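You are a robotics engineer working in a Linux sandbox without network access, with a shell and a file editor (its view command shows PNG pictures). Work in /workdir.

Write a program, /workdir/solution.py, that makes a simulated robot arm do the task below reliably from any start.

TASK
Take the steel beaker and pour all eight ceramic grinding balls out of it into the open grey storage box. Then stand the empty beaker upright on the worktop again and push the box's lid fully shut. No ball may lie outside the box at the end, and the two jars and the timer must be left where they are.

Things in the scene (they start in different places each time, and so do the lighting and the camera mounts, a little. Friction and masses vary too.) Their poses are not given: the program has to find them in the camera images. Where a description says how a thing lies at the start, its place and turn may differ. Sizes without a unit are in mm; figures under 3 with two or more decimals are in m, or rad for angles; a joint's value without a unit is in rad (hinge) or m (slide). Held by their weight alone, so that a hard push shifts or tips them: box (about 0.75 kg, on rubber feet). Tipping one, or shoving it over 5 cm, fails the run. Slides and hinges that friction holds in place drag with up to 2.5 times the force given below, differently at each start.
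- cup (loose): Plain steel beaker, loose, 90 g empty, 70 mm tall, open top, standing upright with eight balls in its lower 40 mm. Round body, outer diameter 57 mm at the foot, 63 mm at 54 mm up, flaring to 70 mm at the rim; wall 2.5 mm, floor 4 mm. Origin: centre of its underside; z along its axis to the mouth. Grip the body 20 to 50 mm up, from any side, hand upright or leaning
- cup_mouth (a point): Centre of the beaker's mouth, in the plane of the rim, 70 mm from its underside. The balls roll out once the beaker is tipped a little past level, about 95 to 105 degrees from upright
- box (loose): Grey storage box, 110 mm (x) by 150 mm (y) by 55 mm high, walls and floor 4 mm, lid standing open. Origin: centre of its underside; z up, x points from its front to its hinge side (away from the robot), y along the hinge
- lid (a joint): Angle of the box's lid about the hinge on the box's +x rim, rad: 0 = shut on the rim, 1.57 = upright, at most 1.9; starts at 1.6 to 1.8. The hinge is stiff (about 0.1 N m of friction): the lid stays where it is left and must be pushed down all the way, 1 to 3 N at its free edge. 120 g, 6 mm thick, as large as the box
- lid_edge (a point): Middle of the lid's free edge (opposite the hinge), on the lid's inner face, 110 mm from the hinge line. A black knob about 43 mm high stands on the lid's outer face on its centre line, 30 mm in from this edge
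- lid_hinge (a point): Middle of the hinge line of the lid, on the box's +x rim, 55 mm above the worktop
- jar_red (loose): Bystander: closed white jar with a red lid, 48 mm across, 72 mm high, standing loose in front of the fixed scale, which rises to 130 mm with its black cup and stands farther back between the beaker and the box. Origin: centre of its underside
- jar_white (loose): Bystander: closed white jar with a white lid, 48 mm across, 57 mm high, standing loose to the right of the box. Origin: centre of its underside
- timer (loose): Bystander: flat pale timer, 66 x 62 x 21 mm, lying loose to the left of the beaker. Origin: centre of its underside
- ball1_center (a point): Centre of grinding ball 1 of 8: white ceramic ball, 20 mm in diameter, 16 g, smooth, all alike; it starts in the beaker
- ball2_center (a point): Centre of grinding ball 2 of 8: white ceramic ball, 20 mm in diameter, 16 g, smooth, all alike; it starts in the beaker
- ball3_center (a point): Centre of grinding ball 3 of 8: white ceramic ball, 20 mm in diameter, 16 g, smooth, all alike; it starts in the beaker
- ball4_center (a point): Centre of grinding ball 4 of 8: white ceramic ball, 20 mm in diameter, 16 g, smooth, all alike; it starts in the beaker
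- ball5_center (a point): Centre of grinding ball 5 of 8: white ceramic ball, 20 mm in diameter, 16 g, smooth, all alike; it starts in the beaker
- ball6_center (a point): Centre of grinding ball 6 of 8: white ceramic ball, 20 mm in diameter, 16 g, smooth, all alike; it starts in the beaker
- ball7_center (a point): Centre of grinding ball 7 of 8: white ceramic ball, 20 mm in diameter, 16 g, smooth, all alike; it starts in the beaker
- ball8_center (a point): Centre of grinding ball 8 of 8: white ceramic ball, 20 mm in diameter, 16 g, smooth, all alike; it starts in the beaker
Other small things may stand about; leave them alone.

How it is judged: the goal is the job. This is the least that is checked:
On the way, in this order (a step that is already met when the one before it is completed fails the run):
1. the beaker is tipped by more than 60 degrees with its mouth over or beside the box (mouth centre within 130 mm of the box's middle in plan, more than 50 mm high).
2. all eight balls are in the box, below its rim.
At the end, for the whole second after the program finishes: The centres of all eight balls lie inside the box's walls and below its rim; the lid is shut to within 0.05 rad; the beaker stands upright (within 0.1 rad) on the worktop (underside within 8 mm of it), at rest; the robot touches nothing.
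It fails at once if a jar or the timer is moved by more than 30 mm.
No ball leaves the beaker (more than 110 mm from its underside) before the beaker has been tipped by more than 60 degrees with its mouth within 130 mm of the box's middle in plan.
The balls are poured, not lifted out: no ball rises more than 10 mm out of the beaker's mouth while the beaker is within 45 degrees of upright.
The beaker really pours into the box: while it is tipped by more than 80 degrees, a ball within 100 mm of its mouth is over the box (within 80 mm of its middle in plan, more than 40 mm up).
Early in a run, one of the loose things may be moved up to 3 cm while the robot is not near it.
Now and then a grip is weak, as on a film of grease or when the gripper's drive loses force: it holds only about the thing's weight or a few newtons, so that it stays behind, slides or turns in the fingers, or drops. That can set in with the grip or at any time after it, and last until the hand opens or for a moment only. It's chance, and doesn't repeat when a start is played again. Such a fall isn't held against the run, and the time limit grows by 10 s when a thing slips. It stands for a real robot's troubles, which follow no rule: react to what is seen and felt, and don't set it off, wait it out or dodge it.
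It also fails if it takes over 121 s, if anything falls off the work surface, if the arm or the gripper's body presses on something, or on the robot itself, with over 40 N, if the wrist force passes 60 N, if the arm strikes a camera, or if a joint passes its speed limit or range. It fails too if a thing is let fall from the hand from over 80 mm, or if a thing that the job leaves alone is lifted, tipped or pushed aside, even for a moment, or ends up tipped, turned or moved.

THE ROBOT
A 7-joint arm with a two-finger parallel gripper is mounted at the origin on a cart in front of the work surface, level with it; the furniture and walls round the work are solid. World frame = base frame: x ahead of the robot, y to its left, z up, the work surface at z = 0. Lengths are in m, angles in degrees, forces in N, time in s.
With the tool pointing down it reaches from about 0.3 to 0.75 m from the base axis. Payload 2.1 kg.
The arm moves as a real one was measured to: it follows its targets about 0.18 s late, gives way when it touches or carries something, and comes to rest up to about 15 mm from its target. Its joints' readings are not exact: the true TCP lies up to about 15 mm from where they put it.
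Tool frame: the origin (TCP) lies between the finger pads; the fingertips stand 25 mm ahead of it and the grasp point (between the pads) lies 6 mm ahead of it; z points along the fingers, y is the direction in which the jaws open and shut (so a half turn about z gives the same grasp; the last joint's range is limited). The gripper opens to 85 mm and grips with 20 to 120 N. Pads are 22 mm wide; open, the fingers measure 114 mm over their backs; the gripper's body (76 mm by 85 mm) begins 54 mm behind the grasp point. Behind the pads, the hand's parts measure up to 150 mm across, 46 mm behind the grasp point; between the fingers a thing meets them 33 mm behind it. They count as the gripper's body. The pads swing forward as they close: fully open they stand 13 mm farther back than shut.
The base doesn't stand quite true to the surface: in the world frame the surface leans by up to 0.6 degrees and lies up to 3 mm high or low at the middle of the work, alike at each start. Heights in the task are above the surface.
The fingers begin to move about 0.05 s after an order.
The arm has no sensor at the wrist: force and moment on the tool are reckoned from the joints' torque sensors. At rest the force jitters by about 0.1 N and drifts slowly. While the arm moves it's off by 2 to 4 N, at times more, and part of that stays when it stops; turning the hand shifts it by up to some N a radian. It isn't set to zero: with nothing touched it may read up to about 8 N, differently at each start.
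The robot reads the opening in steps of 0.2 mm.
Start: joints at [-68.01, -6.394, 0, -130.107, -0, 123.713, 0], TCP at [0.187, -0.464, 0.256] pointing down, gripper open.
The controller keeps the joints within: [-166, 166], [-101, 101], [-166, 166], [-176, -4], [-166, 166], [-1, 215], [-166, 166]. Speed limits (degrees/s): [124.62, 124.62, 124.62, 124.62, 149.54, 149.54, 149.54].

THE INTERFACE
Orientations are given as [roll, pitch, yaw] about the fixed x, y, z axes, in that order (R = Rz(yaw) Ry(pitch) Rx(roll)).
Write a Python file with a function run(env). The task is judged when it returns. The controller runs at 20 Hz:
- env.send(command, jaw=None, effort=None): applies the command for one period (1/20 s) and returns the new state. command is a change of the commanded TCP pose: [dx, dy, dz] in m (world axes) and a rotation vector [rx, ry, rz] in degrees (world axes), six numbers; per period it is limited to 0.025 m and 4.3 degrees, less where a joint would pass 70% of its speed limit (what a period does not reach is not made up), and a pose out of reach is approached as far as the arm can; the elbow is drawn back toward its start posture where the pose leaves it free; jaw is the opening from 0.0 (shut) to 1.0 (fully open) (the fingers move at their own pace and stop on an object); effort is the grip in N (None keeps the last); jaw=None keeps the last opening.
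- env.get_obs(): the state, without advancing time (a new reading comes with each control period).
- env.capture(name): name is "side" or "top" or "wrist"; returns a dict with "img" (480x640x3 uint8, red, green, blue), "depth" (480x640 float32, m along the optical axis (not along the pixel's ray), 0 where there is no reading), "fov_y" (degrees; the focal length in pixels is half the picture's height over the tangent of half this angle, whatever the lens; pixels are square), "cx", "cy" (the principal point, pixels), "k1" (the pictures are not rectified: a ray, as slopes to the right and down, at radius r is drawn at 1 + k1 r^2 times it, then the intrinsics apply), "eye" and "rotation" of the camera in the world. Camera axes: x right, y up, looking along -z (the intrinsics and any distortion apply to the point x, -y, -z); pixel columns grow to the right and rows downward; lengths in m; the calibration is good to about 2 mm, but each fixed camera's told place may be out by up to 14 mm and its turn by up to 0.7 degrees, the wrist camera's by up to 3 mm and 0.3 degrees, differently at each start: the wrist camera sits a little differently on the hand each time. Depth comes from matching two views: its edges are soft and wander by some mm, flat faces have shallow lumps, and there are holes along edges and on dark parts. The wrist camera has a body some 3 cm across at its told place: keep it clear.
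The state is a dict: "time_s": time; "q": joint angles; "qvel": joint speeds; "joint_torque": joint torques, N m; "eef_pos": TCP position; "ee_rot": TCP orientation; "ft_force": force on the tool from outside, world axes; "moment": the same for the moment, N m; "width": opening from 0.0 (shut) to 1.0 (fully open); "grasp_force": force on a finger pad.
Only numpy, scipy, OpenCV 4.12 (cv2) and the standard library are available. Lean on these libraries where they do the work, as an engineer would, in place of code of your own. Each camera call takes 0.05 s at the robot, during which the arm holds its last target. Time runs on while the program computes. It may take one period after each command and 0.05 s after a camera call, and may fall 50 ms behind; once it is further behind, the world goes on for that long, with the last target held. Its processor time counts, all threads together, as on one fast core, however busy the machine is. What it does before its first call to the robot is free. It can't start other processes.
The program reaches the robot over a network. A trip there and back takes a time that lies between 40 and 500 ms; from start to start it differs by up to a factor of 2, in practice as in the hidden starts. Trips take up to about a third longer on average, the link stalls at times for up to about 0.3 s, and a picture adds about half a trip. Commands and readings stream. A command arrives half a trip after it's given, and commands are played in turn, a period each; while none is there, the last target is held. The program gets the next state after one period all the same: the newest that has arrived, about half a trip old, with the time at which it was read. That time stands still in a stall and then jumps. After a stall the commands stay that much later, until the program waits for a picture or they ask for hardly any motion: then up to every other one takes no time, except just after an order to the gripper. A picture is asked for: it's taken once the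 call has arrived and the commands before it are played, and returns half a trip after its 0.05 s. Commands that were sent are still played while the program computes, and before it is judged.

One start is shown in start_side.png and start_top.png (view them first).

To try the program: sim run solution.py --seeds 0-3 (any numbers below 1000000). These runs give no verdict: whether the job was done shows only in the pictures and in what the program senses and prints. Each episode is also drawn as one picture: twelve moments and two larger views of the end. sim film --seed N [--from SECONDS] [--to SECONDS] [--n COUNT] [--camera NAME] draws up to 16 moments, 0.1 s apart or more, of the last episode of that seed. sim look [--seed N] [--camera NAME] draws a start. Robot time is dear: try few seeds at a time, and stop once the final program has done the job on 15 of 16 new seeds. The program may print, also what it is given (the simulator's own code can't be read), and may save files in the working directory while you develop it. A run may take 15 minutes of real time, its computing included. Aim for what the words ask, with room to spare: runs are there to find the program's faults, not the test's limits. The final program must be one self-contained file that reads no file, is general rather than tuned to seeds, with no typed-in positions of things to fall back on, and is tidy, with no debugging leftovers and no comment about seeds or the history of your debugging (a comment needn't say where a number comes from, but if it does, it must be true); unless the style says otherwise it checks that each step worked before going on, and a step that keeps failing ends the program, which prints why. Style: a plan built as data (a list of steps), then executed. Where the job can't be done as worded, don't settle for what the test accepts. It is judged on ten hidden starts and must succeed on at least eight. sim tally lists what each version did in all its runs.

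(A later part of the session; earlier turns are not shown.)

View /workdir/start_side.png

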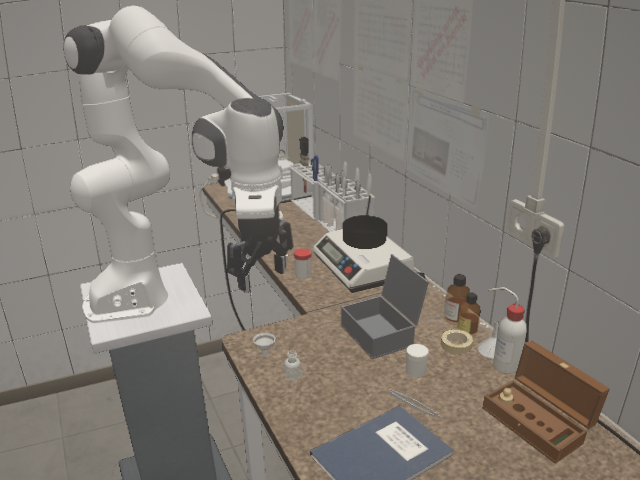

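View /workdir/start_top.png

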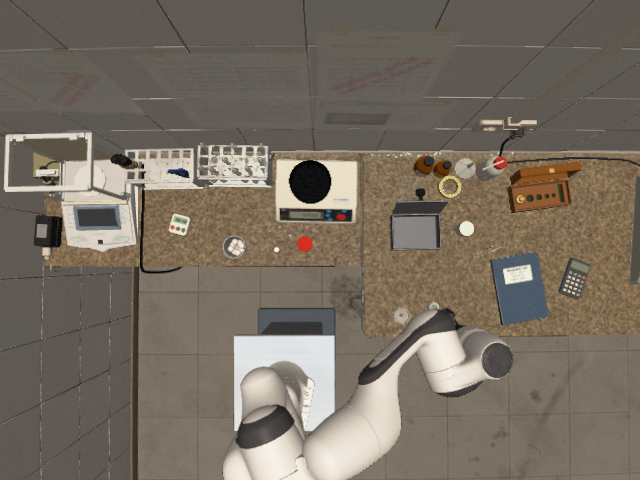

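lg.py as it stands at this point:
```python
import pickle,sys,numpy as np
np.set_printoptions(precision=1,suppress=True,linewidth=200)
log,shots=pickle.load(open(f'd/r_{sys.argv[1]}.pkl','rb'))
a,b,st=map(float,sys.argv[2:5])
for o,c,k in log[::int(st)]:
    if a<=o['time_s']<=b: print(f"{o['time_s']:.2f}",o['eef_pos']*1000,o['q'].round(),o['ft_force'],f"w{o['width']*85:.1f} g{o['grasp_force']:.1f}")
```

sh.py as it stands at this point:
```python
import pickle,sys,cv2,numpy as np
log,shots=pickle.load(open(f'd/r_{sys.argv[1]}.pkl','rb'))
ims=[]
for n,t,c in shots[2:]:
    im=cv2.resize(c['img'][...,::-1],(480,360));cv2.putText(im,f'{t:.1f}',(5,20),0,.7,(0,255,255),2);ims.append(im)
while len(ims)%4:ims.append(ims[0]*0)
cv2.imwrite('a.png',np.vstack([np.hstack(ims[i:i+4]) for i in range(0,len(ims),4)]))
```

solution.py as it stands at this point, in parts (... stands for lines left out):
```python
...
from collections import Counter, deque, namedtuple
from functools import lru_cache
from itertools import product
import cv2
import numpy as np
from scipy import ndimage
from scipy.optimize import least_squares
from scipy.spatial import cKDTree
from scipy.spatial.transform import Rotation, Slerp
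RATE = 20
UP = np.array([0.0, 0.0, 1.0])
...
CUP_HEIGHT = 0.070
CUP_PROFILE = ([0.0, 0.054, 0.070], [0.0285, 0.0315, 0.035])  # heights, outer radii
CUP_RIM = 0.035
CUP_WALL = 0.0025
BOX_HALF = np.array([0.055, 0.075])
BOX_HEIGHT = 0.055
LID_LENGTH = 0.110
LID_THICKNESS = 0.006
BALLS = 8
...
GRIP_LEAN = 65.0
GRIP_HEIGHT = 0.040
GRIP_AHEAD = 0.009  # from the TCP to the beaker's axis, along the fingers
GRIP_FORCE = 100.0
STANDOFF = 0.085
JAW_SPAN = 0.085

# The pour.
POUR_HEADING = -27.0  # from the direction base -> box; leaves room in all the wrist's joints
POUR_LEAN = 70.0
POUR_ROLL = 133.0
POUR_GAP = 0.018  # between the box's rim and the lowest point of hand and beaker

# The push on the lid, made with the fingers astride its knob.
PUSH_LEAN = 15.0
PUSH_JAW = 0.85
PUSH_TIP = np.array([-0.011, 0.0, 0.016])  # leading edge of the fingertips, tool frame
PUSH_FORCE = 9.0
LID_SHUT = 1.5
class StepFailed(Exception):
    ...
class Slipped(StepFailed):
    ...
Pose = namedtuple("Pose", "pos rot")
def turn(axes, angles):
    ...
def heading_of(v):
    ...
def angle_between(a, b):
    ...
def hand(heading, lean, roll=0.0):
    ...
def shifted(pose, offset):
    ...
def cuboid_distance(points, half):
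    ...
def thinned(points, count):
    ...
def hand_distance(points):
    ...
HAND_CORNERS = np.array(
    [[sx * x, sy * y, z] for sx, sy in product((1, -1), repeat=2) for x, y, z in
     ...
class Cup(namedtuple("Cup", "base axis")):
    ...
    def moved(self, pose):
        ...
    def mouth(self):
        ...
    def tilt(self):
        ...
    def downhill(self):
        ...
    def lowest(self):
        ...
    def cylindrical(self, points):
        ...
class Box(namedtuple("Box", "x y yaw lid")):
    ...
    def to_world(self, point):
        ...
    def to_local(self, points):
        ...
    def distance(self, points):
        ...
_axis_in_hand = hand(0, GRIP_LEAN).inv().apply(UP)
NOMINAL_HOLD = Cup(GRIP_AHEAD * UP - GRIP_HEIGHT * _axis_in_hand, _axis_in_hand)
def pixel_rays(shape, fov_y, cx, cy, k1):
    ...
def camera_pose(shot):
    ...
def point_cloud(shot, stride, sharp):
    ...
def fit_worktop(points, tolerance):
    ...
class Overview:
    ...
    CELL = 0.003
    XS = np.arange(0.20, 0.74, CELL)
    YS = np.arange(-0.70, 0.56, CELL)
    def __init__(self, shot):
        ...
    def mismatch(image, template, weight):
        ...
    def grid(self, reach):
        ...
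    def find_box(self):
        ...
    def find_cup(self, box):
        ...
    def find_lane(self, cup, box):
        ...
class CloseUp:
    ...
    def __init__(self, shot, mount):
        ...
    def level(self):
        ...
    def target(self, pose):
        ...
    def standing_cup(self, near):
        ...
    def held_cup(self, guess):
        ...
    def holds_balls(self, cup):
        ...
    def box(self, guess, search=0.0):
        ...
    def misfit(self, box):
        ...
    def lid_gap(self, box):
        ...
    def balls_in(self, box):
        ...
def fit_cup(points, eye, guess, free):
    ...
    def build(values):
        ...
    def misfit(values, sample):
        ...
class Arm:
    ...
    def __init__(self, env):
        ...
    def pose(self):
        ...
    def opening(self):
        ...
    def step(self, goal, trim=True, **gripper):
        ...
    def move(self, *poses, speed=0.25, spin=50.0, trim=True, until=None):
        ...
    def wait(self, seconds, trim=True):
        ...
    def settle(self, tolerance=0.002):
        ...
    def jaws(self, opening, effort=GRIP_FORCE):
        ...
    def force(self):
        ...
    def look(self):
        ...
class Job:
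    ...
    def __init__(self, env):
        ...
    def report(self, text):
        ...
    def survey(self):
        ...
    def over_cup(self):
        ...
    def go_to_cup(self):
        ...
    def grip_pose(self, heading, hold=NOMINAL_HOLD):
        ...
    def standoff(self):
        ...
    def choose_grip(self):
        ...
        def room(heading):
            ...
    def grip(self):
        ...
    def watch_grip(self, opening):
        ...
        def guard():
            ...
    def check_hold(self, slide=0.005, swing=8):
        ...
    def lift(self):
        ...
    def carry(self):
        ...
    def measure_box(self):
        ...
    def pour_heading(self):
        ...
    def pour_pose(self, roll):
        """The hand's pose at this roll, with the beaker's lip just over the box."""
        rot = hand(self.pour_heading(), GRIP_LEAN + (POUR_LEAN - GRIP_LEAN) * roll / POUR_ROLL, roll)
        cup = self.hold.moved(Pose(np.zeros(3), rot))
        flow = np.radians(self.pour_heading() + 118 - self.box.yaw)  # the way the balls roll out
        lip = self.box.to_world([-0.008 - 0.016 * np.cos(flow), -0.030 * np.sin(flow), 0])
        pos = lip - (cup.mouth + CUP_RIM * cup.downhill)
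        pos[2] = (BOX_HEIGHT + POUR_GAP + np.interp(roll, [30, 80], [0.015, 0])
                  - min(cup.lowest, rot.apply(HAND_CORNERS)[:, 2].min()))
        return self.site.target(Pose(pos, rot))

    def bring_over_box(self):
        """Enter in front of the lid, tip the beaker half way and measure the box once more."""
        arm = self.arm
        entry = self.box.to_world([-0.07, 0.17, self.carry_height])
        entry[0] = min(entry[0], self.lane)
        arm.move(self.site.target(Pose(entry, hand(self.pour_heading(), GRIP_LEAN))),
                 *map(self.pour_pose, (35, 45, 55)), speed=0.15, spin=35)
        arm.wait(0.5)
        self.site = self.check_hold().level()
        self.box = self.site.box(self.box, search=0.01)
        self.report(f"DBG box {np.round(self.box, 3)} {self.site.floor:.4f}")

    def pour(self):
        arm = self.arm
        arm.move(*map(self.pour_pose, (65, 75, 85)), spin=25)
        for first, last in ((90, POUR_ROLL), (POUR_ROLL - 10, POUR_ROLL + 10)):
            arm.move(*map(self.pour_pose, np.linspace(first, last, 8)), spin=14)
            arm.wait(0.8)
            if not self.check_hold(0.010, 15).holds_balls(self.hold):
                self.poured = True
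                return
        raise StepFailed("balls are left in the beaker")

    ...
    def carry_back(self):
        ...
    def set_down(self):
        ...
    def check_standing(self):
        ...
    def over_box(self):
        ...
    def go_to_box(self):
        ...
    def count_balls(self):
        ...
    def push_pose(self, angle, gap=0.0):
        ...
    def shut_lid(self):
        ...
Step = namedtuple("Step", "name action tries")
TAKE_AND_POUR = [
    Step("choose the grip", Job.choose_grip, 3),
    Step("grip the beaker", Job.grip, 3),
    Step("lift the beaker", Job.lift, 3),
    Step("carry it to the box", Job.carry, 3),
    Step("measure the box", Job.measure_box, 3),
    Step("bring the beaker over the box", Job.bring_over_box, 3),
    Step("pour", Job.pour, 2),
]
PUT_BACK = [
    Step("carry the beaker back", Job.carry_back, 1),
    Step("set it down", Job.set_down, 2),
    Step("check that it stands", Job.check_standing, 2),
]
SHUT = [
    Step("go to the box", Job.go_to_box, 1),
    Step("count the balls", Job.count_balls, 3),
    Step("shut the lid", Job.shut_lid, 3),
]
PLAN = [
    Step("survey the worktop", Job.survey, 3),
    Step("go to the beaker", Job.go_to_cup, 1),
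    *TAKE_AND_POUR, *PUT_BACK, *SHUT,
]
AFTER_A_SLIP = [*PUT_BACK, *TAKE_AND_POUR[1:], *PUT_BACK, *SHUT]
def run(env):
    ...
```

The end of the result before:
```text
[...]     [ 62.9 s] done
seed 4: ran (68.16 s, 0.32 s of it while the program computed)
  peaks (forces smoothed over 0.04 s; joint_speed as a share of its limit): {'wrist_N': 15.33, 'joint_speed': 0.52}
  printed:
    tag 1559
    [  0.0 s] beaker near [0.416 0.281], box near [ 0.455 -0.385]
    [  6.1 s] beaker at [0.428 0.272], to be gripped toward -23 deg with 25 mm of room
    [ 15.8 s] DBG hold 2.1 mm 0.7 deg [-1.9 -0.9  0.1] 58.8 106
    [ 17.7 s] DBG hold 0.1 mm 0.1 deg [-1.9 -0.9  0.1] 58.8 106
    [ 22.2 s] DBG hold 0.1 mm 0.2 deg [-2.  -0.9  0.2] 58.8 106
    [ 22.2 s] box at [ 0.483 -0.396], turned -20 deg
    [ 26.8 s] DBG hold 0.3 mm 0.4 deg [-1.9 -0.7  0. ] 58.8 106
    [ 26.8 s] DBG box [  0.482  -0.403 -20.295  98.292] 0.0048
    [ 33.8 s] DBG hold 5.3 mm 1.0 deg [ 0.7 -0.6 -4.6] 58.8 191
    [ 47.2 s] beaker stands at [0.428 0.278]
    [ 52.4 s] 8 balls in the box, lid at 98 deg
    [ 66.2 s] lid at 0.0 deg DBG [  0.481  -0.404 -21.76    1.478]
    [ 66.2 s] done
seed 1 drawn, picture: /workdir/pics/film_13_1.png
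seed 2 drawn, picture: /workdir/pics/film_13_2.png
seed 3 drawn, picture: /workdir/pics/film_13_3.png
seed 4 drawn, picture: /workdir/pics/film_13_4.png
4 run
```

```bash
cd /workdir; python3 lg.py 1559 29 35 2; python3 lg.py 1997 30 33 3; python3 sh.py 1559; sim film --seed 4 --from 29.5 --to 33.5 --n 16 --camera wrist; sim tally
```

View /workdir/pics/part_4_0.png

```text
29.06 [ 426.4 -442.9  125.5] [ -29.   18.  -11. -136. -145.  138.  -92.] [-2.2  4.8 -5.5] w58.8 g106.4
29.16 [ 427.5 -442.8  124.6] [ -29.   18.  -10. -135. -145.  138.  -94.] [-2.1  5.1 -5.8] w58.8 g106.4
29.25 [ 428.2 -442.8  123.9] [ -30.   18.  -10. -135. -145.  138.  -95.] [-2.7  4.4 -7.5] w58.8 g106.4
29.35 [ 428.8 -442.9  123.3] [ -30.   18.  -10. -135. -145.  138.  -96.] [-3.   4.1 -7. ] w58.8 g106.4
29.46 [ 429.2 -443.1  122.8] [ -30.   18.   -9. -135. -145.  138.  -97.] [-3.2  4.2 -7.2] w58.8 g106.4
29.52 [ 429.3 -443.3  122.5] [ -30.   18.   -9. -135. -145.  137.  -97.] [-3.8  3.8 -7.4] w58.8 g106.4
29.64 [ 429.4 -443.6  122.2] [ -31.   19.   -9. -135. -145.  137.  -97.] [-3.8  3.7 -7.6] w58.8 g106.4
29.75 [ 429.5 -443.8  122. ] [ -31.   19.   -8. -135. -145.  137.  -98.] [-4.   3.4 -8.1] w58.8 g106.4
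29.85 [ 429.7 -444.   121.8] [ -31.   19.   -8. -135. -145.  137.  -98.] [-3.6  3.6 -7.8] w58.8 g106.3
29.96 [ 429.9 -444.   121.6] [ -32.   19.   -8. -135. -145.  137.  -99.] [-3.9  2.8 -7.7] w58.8 g106.3
30.02 [ 430.  -444.1  121.5] [ -32.   19.   -8. -135. -145.  137.  -99.] [-3.5  3.6 -7.9] w58.8 g106.9
30.16 [ 430.7 -443.8  121.1] [ -32.   19.   -8. -135. -144.  137. -101.] [-3.7  3.7 -7.4] w58.8 g106.9
30.24 [ 431.2 -443.6  120.9] [ -32.   19.   -7. -135. -144.  137. -102.] [-2.9  3.9 -7.1] w58.8 g107.0
30.36 [ 431.9 -443.3  121. ] [ -32.   19.   -7. -135. -144.  136. -104.] [-2.8  4.8 -7.9] w58.8 g112.7
30.45 [ 432.5 -443.1  121.1] [ -32.   19.   -7. -135. -144.  136. -106.] [-2.5  4.9 -8.5] w58.8 g112.7
30.56 [ 433.1 -442.9  121.3] [ -32.   19.   -7. -135. -143.  136. -107.] [-2.9  5.6 -8.2] w58.8 g118.0
30.66 [ 433.6 -442.6  121.4] [ -32.   19.   -7. -135. -143.  136. -109.] [-3.2  6.1 -8. ] w58.8 g124.5
30.74 [ 434.  -442.4  121.5] [ -32.   19.   -7. -135. -143.  136. -110.] [-2.9  6.  -8. ] w58.6 g132.6
30.86 [ 434.6 -442.1  121.7] [ -32.   19.   -7. -135. -143.  136. -112.] [-3.3  5.7 -7.8] w58.6 g132.6
30.94 [ 435.  -441.9  121.7] [ -32.   19.   -7. -135. -143.  136. -113.] [-3.6  4.8 -8.1] w58.6 g132.6
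31.05 [ 435.5 -441.6  121.8] [ -32.   19.   -7. -135. -143.  136. -115.] [-4.4  4.2 -8.5] w58.6 g132.6
31.15 [ 436.  -441.3  121.9] [ -32.   19.   -7. -135. -142.  136. -116.] [-3.9  3.4 -8.6] w58.6 g132.6
31.26 [ 436.5 -441.1  121.9] [ -32.   19.   -7. -135. -142.  136. -118.] [-3.6  3.  -7.9] w58.6 g132.6
31.36 [ 436.9 -440.8  121.9] [ -32.   19.   -6. -135. -142.  135. -119.] [-4.2  2.4 -7.3] w58.6 g132.4
31.45 [ 437.5 -440.7  122.2] [ -32.   19.   -6. -135. -142.  135. -121.] [-4.4  2.1 -6.7] w58.6 g132.4
31.55 [ 438.2 -440.5  122.6] [ -32.   19.   -6. -135. -142.  135. -122.] [-4.7  1.  -6.5] w58.6 g140.5
31.66 [ 439.  -440.2  123.1] [ -32.   19.   -6. -135. -142.  135. -124.] [-4.7  1.  -5.7] w58.8 g175.4
31.75 [ 439.7 -440.   123.5] [ -32.   19.   -6. -135. -142.  135. -125.] [-4.7  1.5 -5.6] w58.8 g207.0
31.86 [ 440.4 -439.7  123.8] [ -32.   19.   -6. -135. -142.  135. -127.] [-4.3  0.8 -6.2] w58.8 g236.9
31.95 [ 440.9 -439.3  124. ] [ -32.   19.   -6. -135. -142.  135. -128.] [-4.4  0.5 -4.6] w58.8 g222.3
32.02 [ 441.4 -439.   124.1] [ -32.   19.   -6. -135. -142.  135. -129.] [-4.9  0.9 -4.3] w58.8 g224.6
32.15 [ 442.2 -438.5  124.3] [ -32.   19.   -6. -134. -141.  135. -131.] [-6.2 -0.1 -5. ] w58.8 g205.9
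32.26 [ 442.9 -437.8  124.5] [ -32.   19.   -6. -134. -141.  135. -132.] [-6.4  0.5 -5.7] w58.8 g201.9
32.35 [ 443.7 -437.   124.6] [ -32.   19.   -6. -134. -141.  135. -134.] [-5.8  1.8 -6.8] w58.8 g201.0
32.45 [ 444.5 -436.2  124.7] [ -31.   19.   -6. -134. -141.  134. -135.] [-6.   2.2 -6.7] w58.8 g201.0
32.52 [ 445.1 -435.6  124.8] [ -31.   19.   -6. -134. -141.  134. -136.] [-5.9  2.2 -6.6] w58.8 g193.9
32.64 [ 446.1 -434.7  125. ] [ -31.   19.   -6. -134. -141.  134. -138.] [-5.6  2.7 -5.7] w58.8 g190.5
32.76 [ 447.  -433.8  125.1] [ -31.   19.   -6. -134. -141.  134. -139.] [-5.3  2.3 -4.7] w58.8 g190.5
32.86 [ 447.7 -433.   125.2] [ -31.   19.   -6. -134. -140.  134. -141.] [-6.7  2.4 -4.7] w58.8 g190.5
32.94 [ 448.4 -432.3  125.3] [ -31.   19.   -6. -134. -140.  134. -142.] [-5.7  1.1 -4.1] w58.8 g190.6
33.05 [ 449.2 -431.5  125.4] [ -31.   19.   -6. -134. -140.  134. -143.] [-5.5  1.2 -4.5] w58.8 g190.6
33.16 [ 449.9 -430.8  125.6] [ -30.   19.   -6. -134. -140.  134. -145.] [-5.4  1.5 -4.3] w58.8 g190.6
33.24 [ 450.4 -430.3  125.7] [ -30.   19.   -6. -134. -140.  134. -146.] [-5.6  1.6 -4.1] w58.8 g190.6
33.36 [ 450.9 -429.8  125.8] [ -30.   19.   -6. -134. -140.  134. -147.] [-5.1  1.8 -4.4] w58.8 g190.6
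33.42 [ 451.1 -429.7  125.9] [ -30.   19.   -6. -134. -140.  134. -147.] [-4.7  2.  -5.1] w58.8 g190.6
33.52 [ 451.2 -429.6  125.9] [ -30.   19.   -6. -134. -140.  134. -148.] [-4.4  1.9 -4.5] w58.8 g190.7
33.64 [ 451.3 -429.5  126. ] [ -30.   19.   -6. -134. -140.  134. -148.] [-4.6  1.7 -4.8] w58.8 g190.7
33.76 [ 451.4 -429.5  126. ] [ -30.   19.   -6. -134. -140.  134. -148.] [-4.6  1.4 -4.6] w58.8 g190.7
33.82 [ 451.5 -429.4  126. ] [ -30.   19.   -6. -134. -140.  134. -148.] [-4.5  1.5 -4.4] w58.8 g190.7
33.84 [ 451.5 -429.4  126. ] [ -30.   19.   -6. -134. -140.  134. -148.] [-4.4  1.5 -4.5] w58.8 g190.7
33.84 [ 451.5 -429.4  126. ] [ -30.   19.   -6. -134. -140.  134. -148.] [-4.4  1.5 -4.5] w58.8 g190.7
34.72 [ 452.3 -428.8  126.2] [ -30.   19.   -6. -134. -140.  134. -148.] [-4.5  1.5 -4.4] w58.8 g190.7
34.82 [ 452.3 -428.8  126.2] [ -30.   19.   -6. -134. -140.  134. -148.] [-4.5  1.5 -4.5] w58.8 g190.7
34.93 [ 452.3 -428.8  126.2] [ -30.   19.   -6. -134. -140.  134. -148.] [-4.5  1.5 -4.4] w58.8 g190.7
30.03 [ 335.9 -484.3  122. ] [ -40.   15.   -8. -141. -145.  134. -101.] [-3.3 -2.7 -4.5] w58.8 g107.2
30.19 [ 336.9 -483.7  121.6] [ -40.   16.   -8. -141. -145.  134. -103.] [-2.5 -1.5 -5.1] w58.8 g107.1
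30.34 [ 337.9 -483.2  121.5] [ -40.   16.   -8. -141. -145.  134. -105.] [-2.7 -1.2 -4.2] w58.8 g107.2
30.48 [ 338.8 -482.8  121.5] [ -40.   16.   -8. -141. -145.  134. -107.] [-3.1 -1.6 -4.6] w58.8 g107.4
30.63 [ 339.6 -482.4  121.7] [ -40.   16.   -8. -141. -145.  133. -110.] [-3.4 -1.7 -4.7] w58.8 g111.8
30.63 [ 339.6 -482.4  121.7] [ -40.   16.   -8. -141. -145.  133. -110.] [-3.4 -1.7 -4.7] w58.8 g111.8
30.93 [ 340.9 -481.7  122.4] [ -40.   16.   -7. -141. -144.  133. -114.] [-2.1 -2.3 -4.4] w58.6 g117.6
31.10 [ 341.4 -481.6  122.8] [ -40.   16.   -7. -141. -144.  133. -116.] [-1.9 -2.1 -4.3] w58.3 g121.0
31.24 [ 341.6 -481.5  123. ] [ -40.   16.   -7. -141. -144.  133. -117.] [-2.2 -2.  -4.6] w58.3 g123.0
31.36 [ 341.9 -481.3  123.3] [ -40.   16.   -7. -141. -144.  133. -119.] [-1.3 -1.7 -4.8] w58.1 g126.3
31.54 [ 342.7 -480.8  123.7] [ -40.   16.   -7. -141. -143.  132. -122.] [-1.3 -0.3 -5.5] w58.1 g123.5
31.69 [ 343.3 -480.2  123.8] [ -40.   16.   -7. -141. -143.  132. -124.] [-1.8 -0.3 -4.1] w58.1 g118.8
31.84 [ 344.  -479.7  123.9] [ -40.   16.   -6. -141. -142.  132. -126.] [-1.2  0.7 -4.7] w58.1 g118.0
31.98 [ 344.6 -479.1  123.9] [ -40.   16.   -6. -141. -142.  132. -128.] [-2.1  0.3 -4.9] w58.1 g118.0
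32.10 [ 345.1 -478.6  123.9] [ -40.   16.   -6. -141. -142.  132. -130.] [-2.3 -0.1 -5.2] w58.1 g118.0
32.29 [ 346.1 -477.7  123.9] [ -40.   16.   -6. -141. -142.  132. -133.] [-1.6  0.3 -4.8] w58.1 g118.0
32.44 [ 347.2 -476.7  124. ] [ -40.   16.   -6. -141. -141.  132. -136.] [-3.3 -0.7 -4.3] w58.1 g118.0
32.60 [ 348.7 -475.6  124.2] [ -40.   16.   -6. -141. -141.  132. -138.] [-3.7 -1.8 -4.3] w58.1 g118.0
32.74 [ 350.1 -474.6  124.4] [ -39.   16.   -6. -141. -141.  132. -140.] [-3.3 -1.1 -3.6] w58.1 g118.0
32.88 [ 351.5 -473.7  124.7] [ -39.   16.   -6. -141. -141.  132. -142.] [-2.6 -0.4 -3.4] w58.1 g118.0
picture: /workdir/pics/part_1_4.png
version 1, cap.py: 6 runs, on seeds 0-5; peak wrist force 0 N, highest fall 0 mm, largest shift of a thing to be left alone 0 mm
version 2, t.py: 2 runs, on seeds 0-1; peak wrist force 2 N, highest fall 0 mm, largest shift of a thing to be left alone 0 mm
version 3, t.py: 1 runs, on seeds 0; peak wrist force 12 N, highest fall 72 mm, largest shift of a thing to be left alone 0 mm
version 4, t.py: 4 runs, on seeds 1-4; peak wrist force 15 N, highest fall 104 mm, largest shift of a thing to be left alone 0 mm
The program as it stands hasn't run.
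```

```text
The path /workdir/pics/part_4_0.png does not exist. Please provide a valid path.
```

View /workdir/pics/part_1_4.png

View /workdir/a.png

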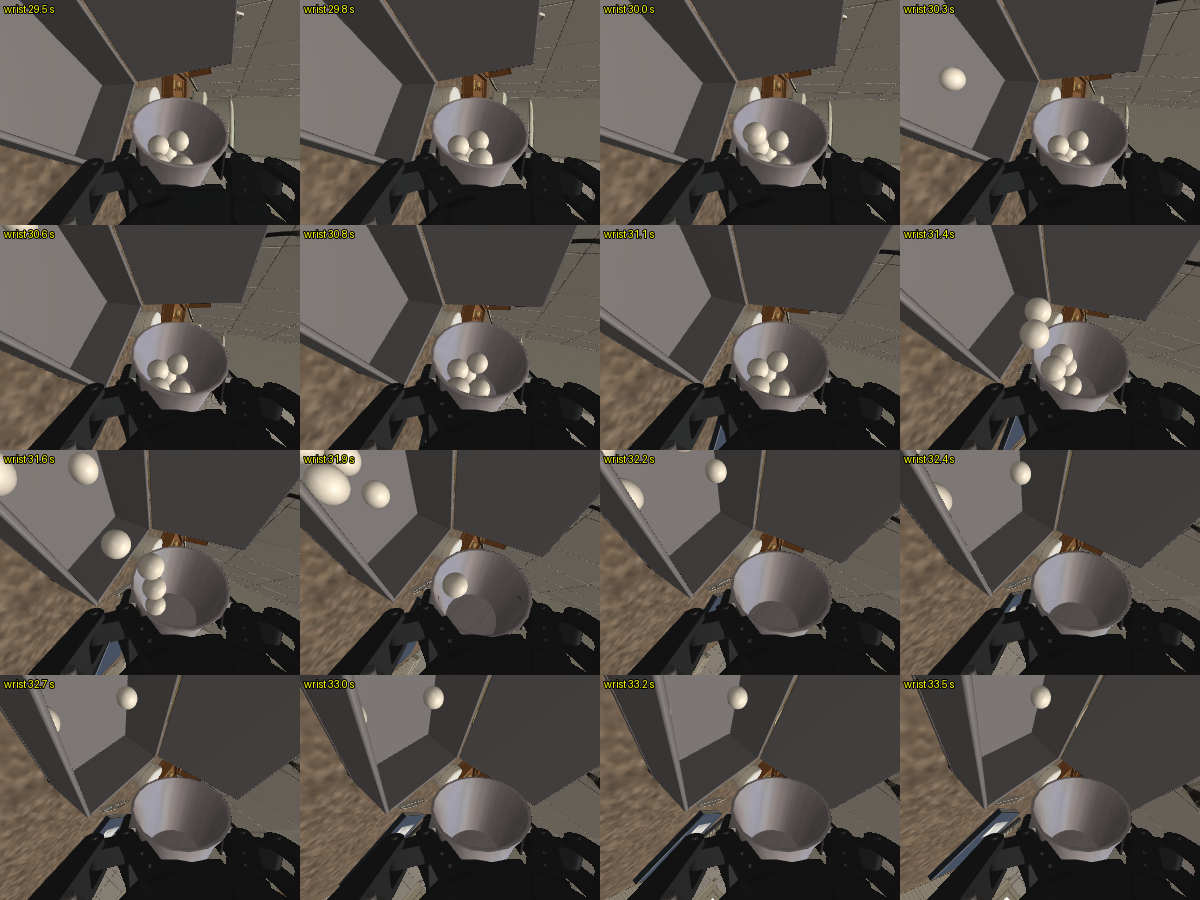

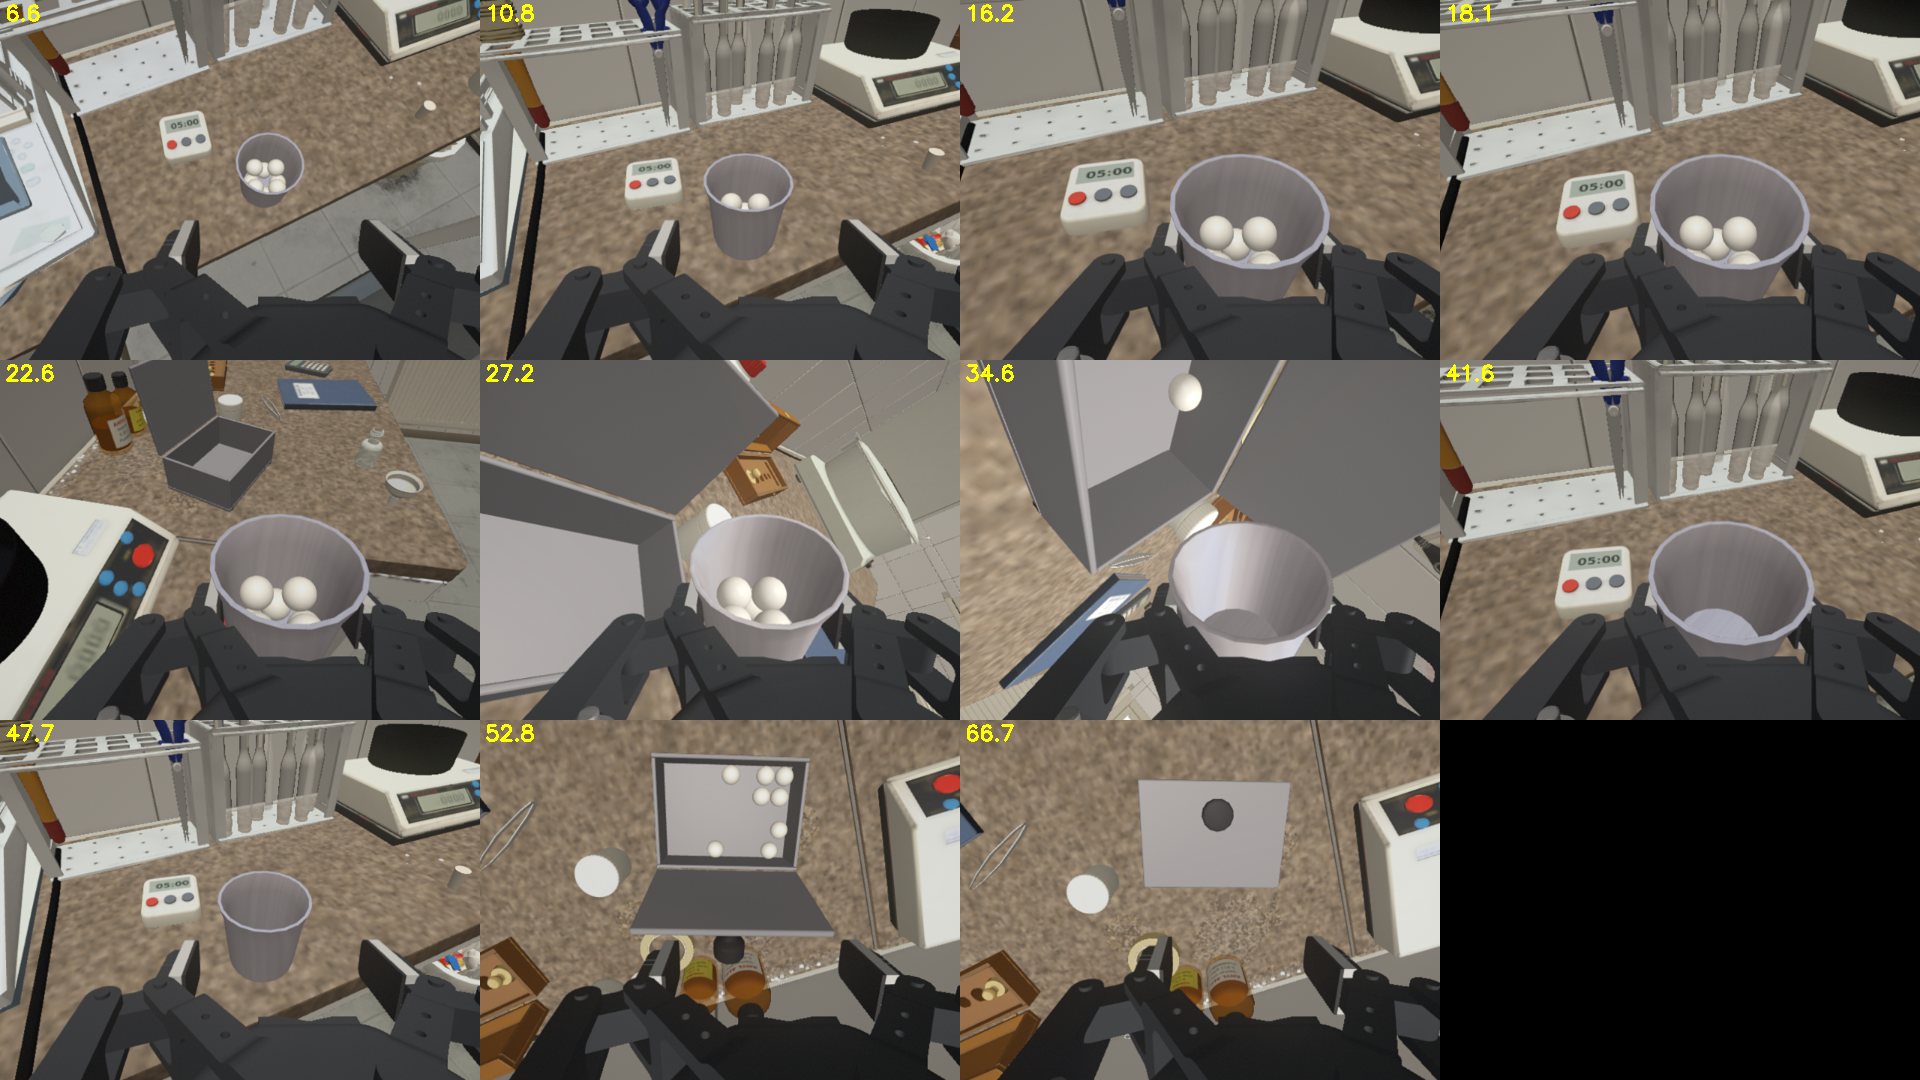

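```bash
cd /workdir; sed -i 's/^GRIP_FORCE = .*/GRIP_FORCE = 45.0/; s/^POUR_GAP = 0.018/POUR_GAP = 0.010/; s/(35, 45, 55)), speed/(35, 42, 50)), speed/; s/(65, 75, 85)), spin=25/(58, 66, 75, 85)), spin=25/; s/\[30, 80\], \[0.015, 0\]/[40, 65], [0.018, 0]/' solution.py
cat > one.sh <<'E'
for s in "$@"; do (cat solution.py rec.py; echo "# $s") > t$s.py; sim run t$s.py --seeds $s > out_$s.txt 2>&1 & done; wait
for s in "$@"; do cat out_$s.txt; rm t$s.py; done; sim tally | tail -n $(($# + 1))
E
sh one.sh 4 5
```

```text
seed 4: ran (68.35 s, 0.37 s of it while the program computed)
  peaks (forces smoothed over 0.04 s; joint_speed as a share of its limit): {'wrist_N': 15.42, 'joint_speed': 0.53}
  printed:
    tag 1559
    [  0.0 s] beaker near [0.416 0.281], box near [ 0.455 -0.385]
    [  6.2 s] beaker at [0.428 0.272], to be gripped toward -23 deg with 25 mm of room
    [ 15.9 s] DBG hold 1.9 mm 1.0 deg [-1.7 -0.9 -0.1] 60.1 48
    [ 17.8 s] DBG hold 0.1 mm 0.2 deg [-1.7 -0.9 -0.2] 60.1 48
    [ 22.4 s] DBG hold 0.2 mm 0.1 deg [-1.6 -0.9 -0.1] 60.1 48
    [ 22.4 s] box at [ 0.483 -0.396], turned -20 deg
    [ 26.7 s] DBG hold 0.5 mm 0.4 deg [-1.9 -0.7 -0.4] 60.1 48
    [ 26.7 s] DBG box [  0.477  -0.401 -20.148  97.769] 0.0047
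    [ 34.1 s] DBG hold 1.2 mm 1.3 deg [-2.8 -0.8  0.3] 59.9 49
    [ 47.3 s] beaker stands at [0.429 0.276]
    [ 52.5 s] 8 balls in the box, lid at 99 deg
    [ 66.3 s] lid at -0.1 deg DBG [  0.48   -0.408 -21.515   1.519]
    [ 66.3 s] done
seed 4 drawn, picture: /workdir/pics/film_15_4.png
1 run
seed 5: ran (70.25 s, 0.33 s of it while the program computed)
  peaks (forces smoothed over 0.04 s; joint_speed as a share of its limit): {'wrist_N': 13.61, 'joint_speed': 0.57}
  printed:
    tag 4778
    [  0.0 s] beaker near [0.422 0.254], box near [ 0.494 -0.397]
    [  6.5 s] beaker at [0.424 0.252], to be gripped toward -24 deg with 25 mm of room
    [ 17.4 s] DBG hold 2.7 mm 1.0 deg [-2.  -1.6 -0.8] 60.8 48
    [ 19.4 s] DBG hold 0.1 mm 0.3 deg [-2.  -1.7 -0.8] 60.8 48
    [ 23.9 s] DBG hold 0.1 mm 0.3 deg [-2.  -1.6 -0.8] 60.8 48
    [ 23.9 s] box at [ 0.472 -0.387], turned -14 deg
    [ 28.3 s] DBG hold 0.2 mm 0.1 deg [-2.  -1.4 -0.9] 60.8 48
    [ 28.3 s] DBG box [  0.464  -0.388 -13.708  92.705] 0.0051
    [ 35.7 s] DBG hold 2.3 mm 2.5 deg [-3.6 -1.6 -2.6] 60.3 48
    [ 48.8 s] beaker stands at [0.424 0.255]
    [ 53.8 s] 8 balls in the box, lid at 92 deg
    [ 68.1 s] lid at -0.1 deg DBG [  0.469  -0.39  -15.189   1.186]
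    [ 68.1 s] done
seed 5 drawn, picture: /workdir/pics/film_14_5.png
1 run
version 5, t5.py: 1 runs, on seeds 5; peak wrist force 14 N, highest fall 78 mm, largest shift of a thing to be left alone 0 mm
version 6, t4.py: 1 runs, on seeds 4; peak wrist force 15 N, highest fall 77 mm, largest shift of a thing to be left alone 0 mm
The program as it stands hasn't run.
```

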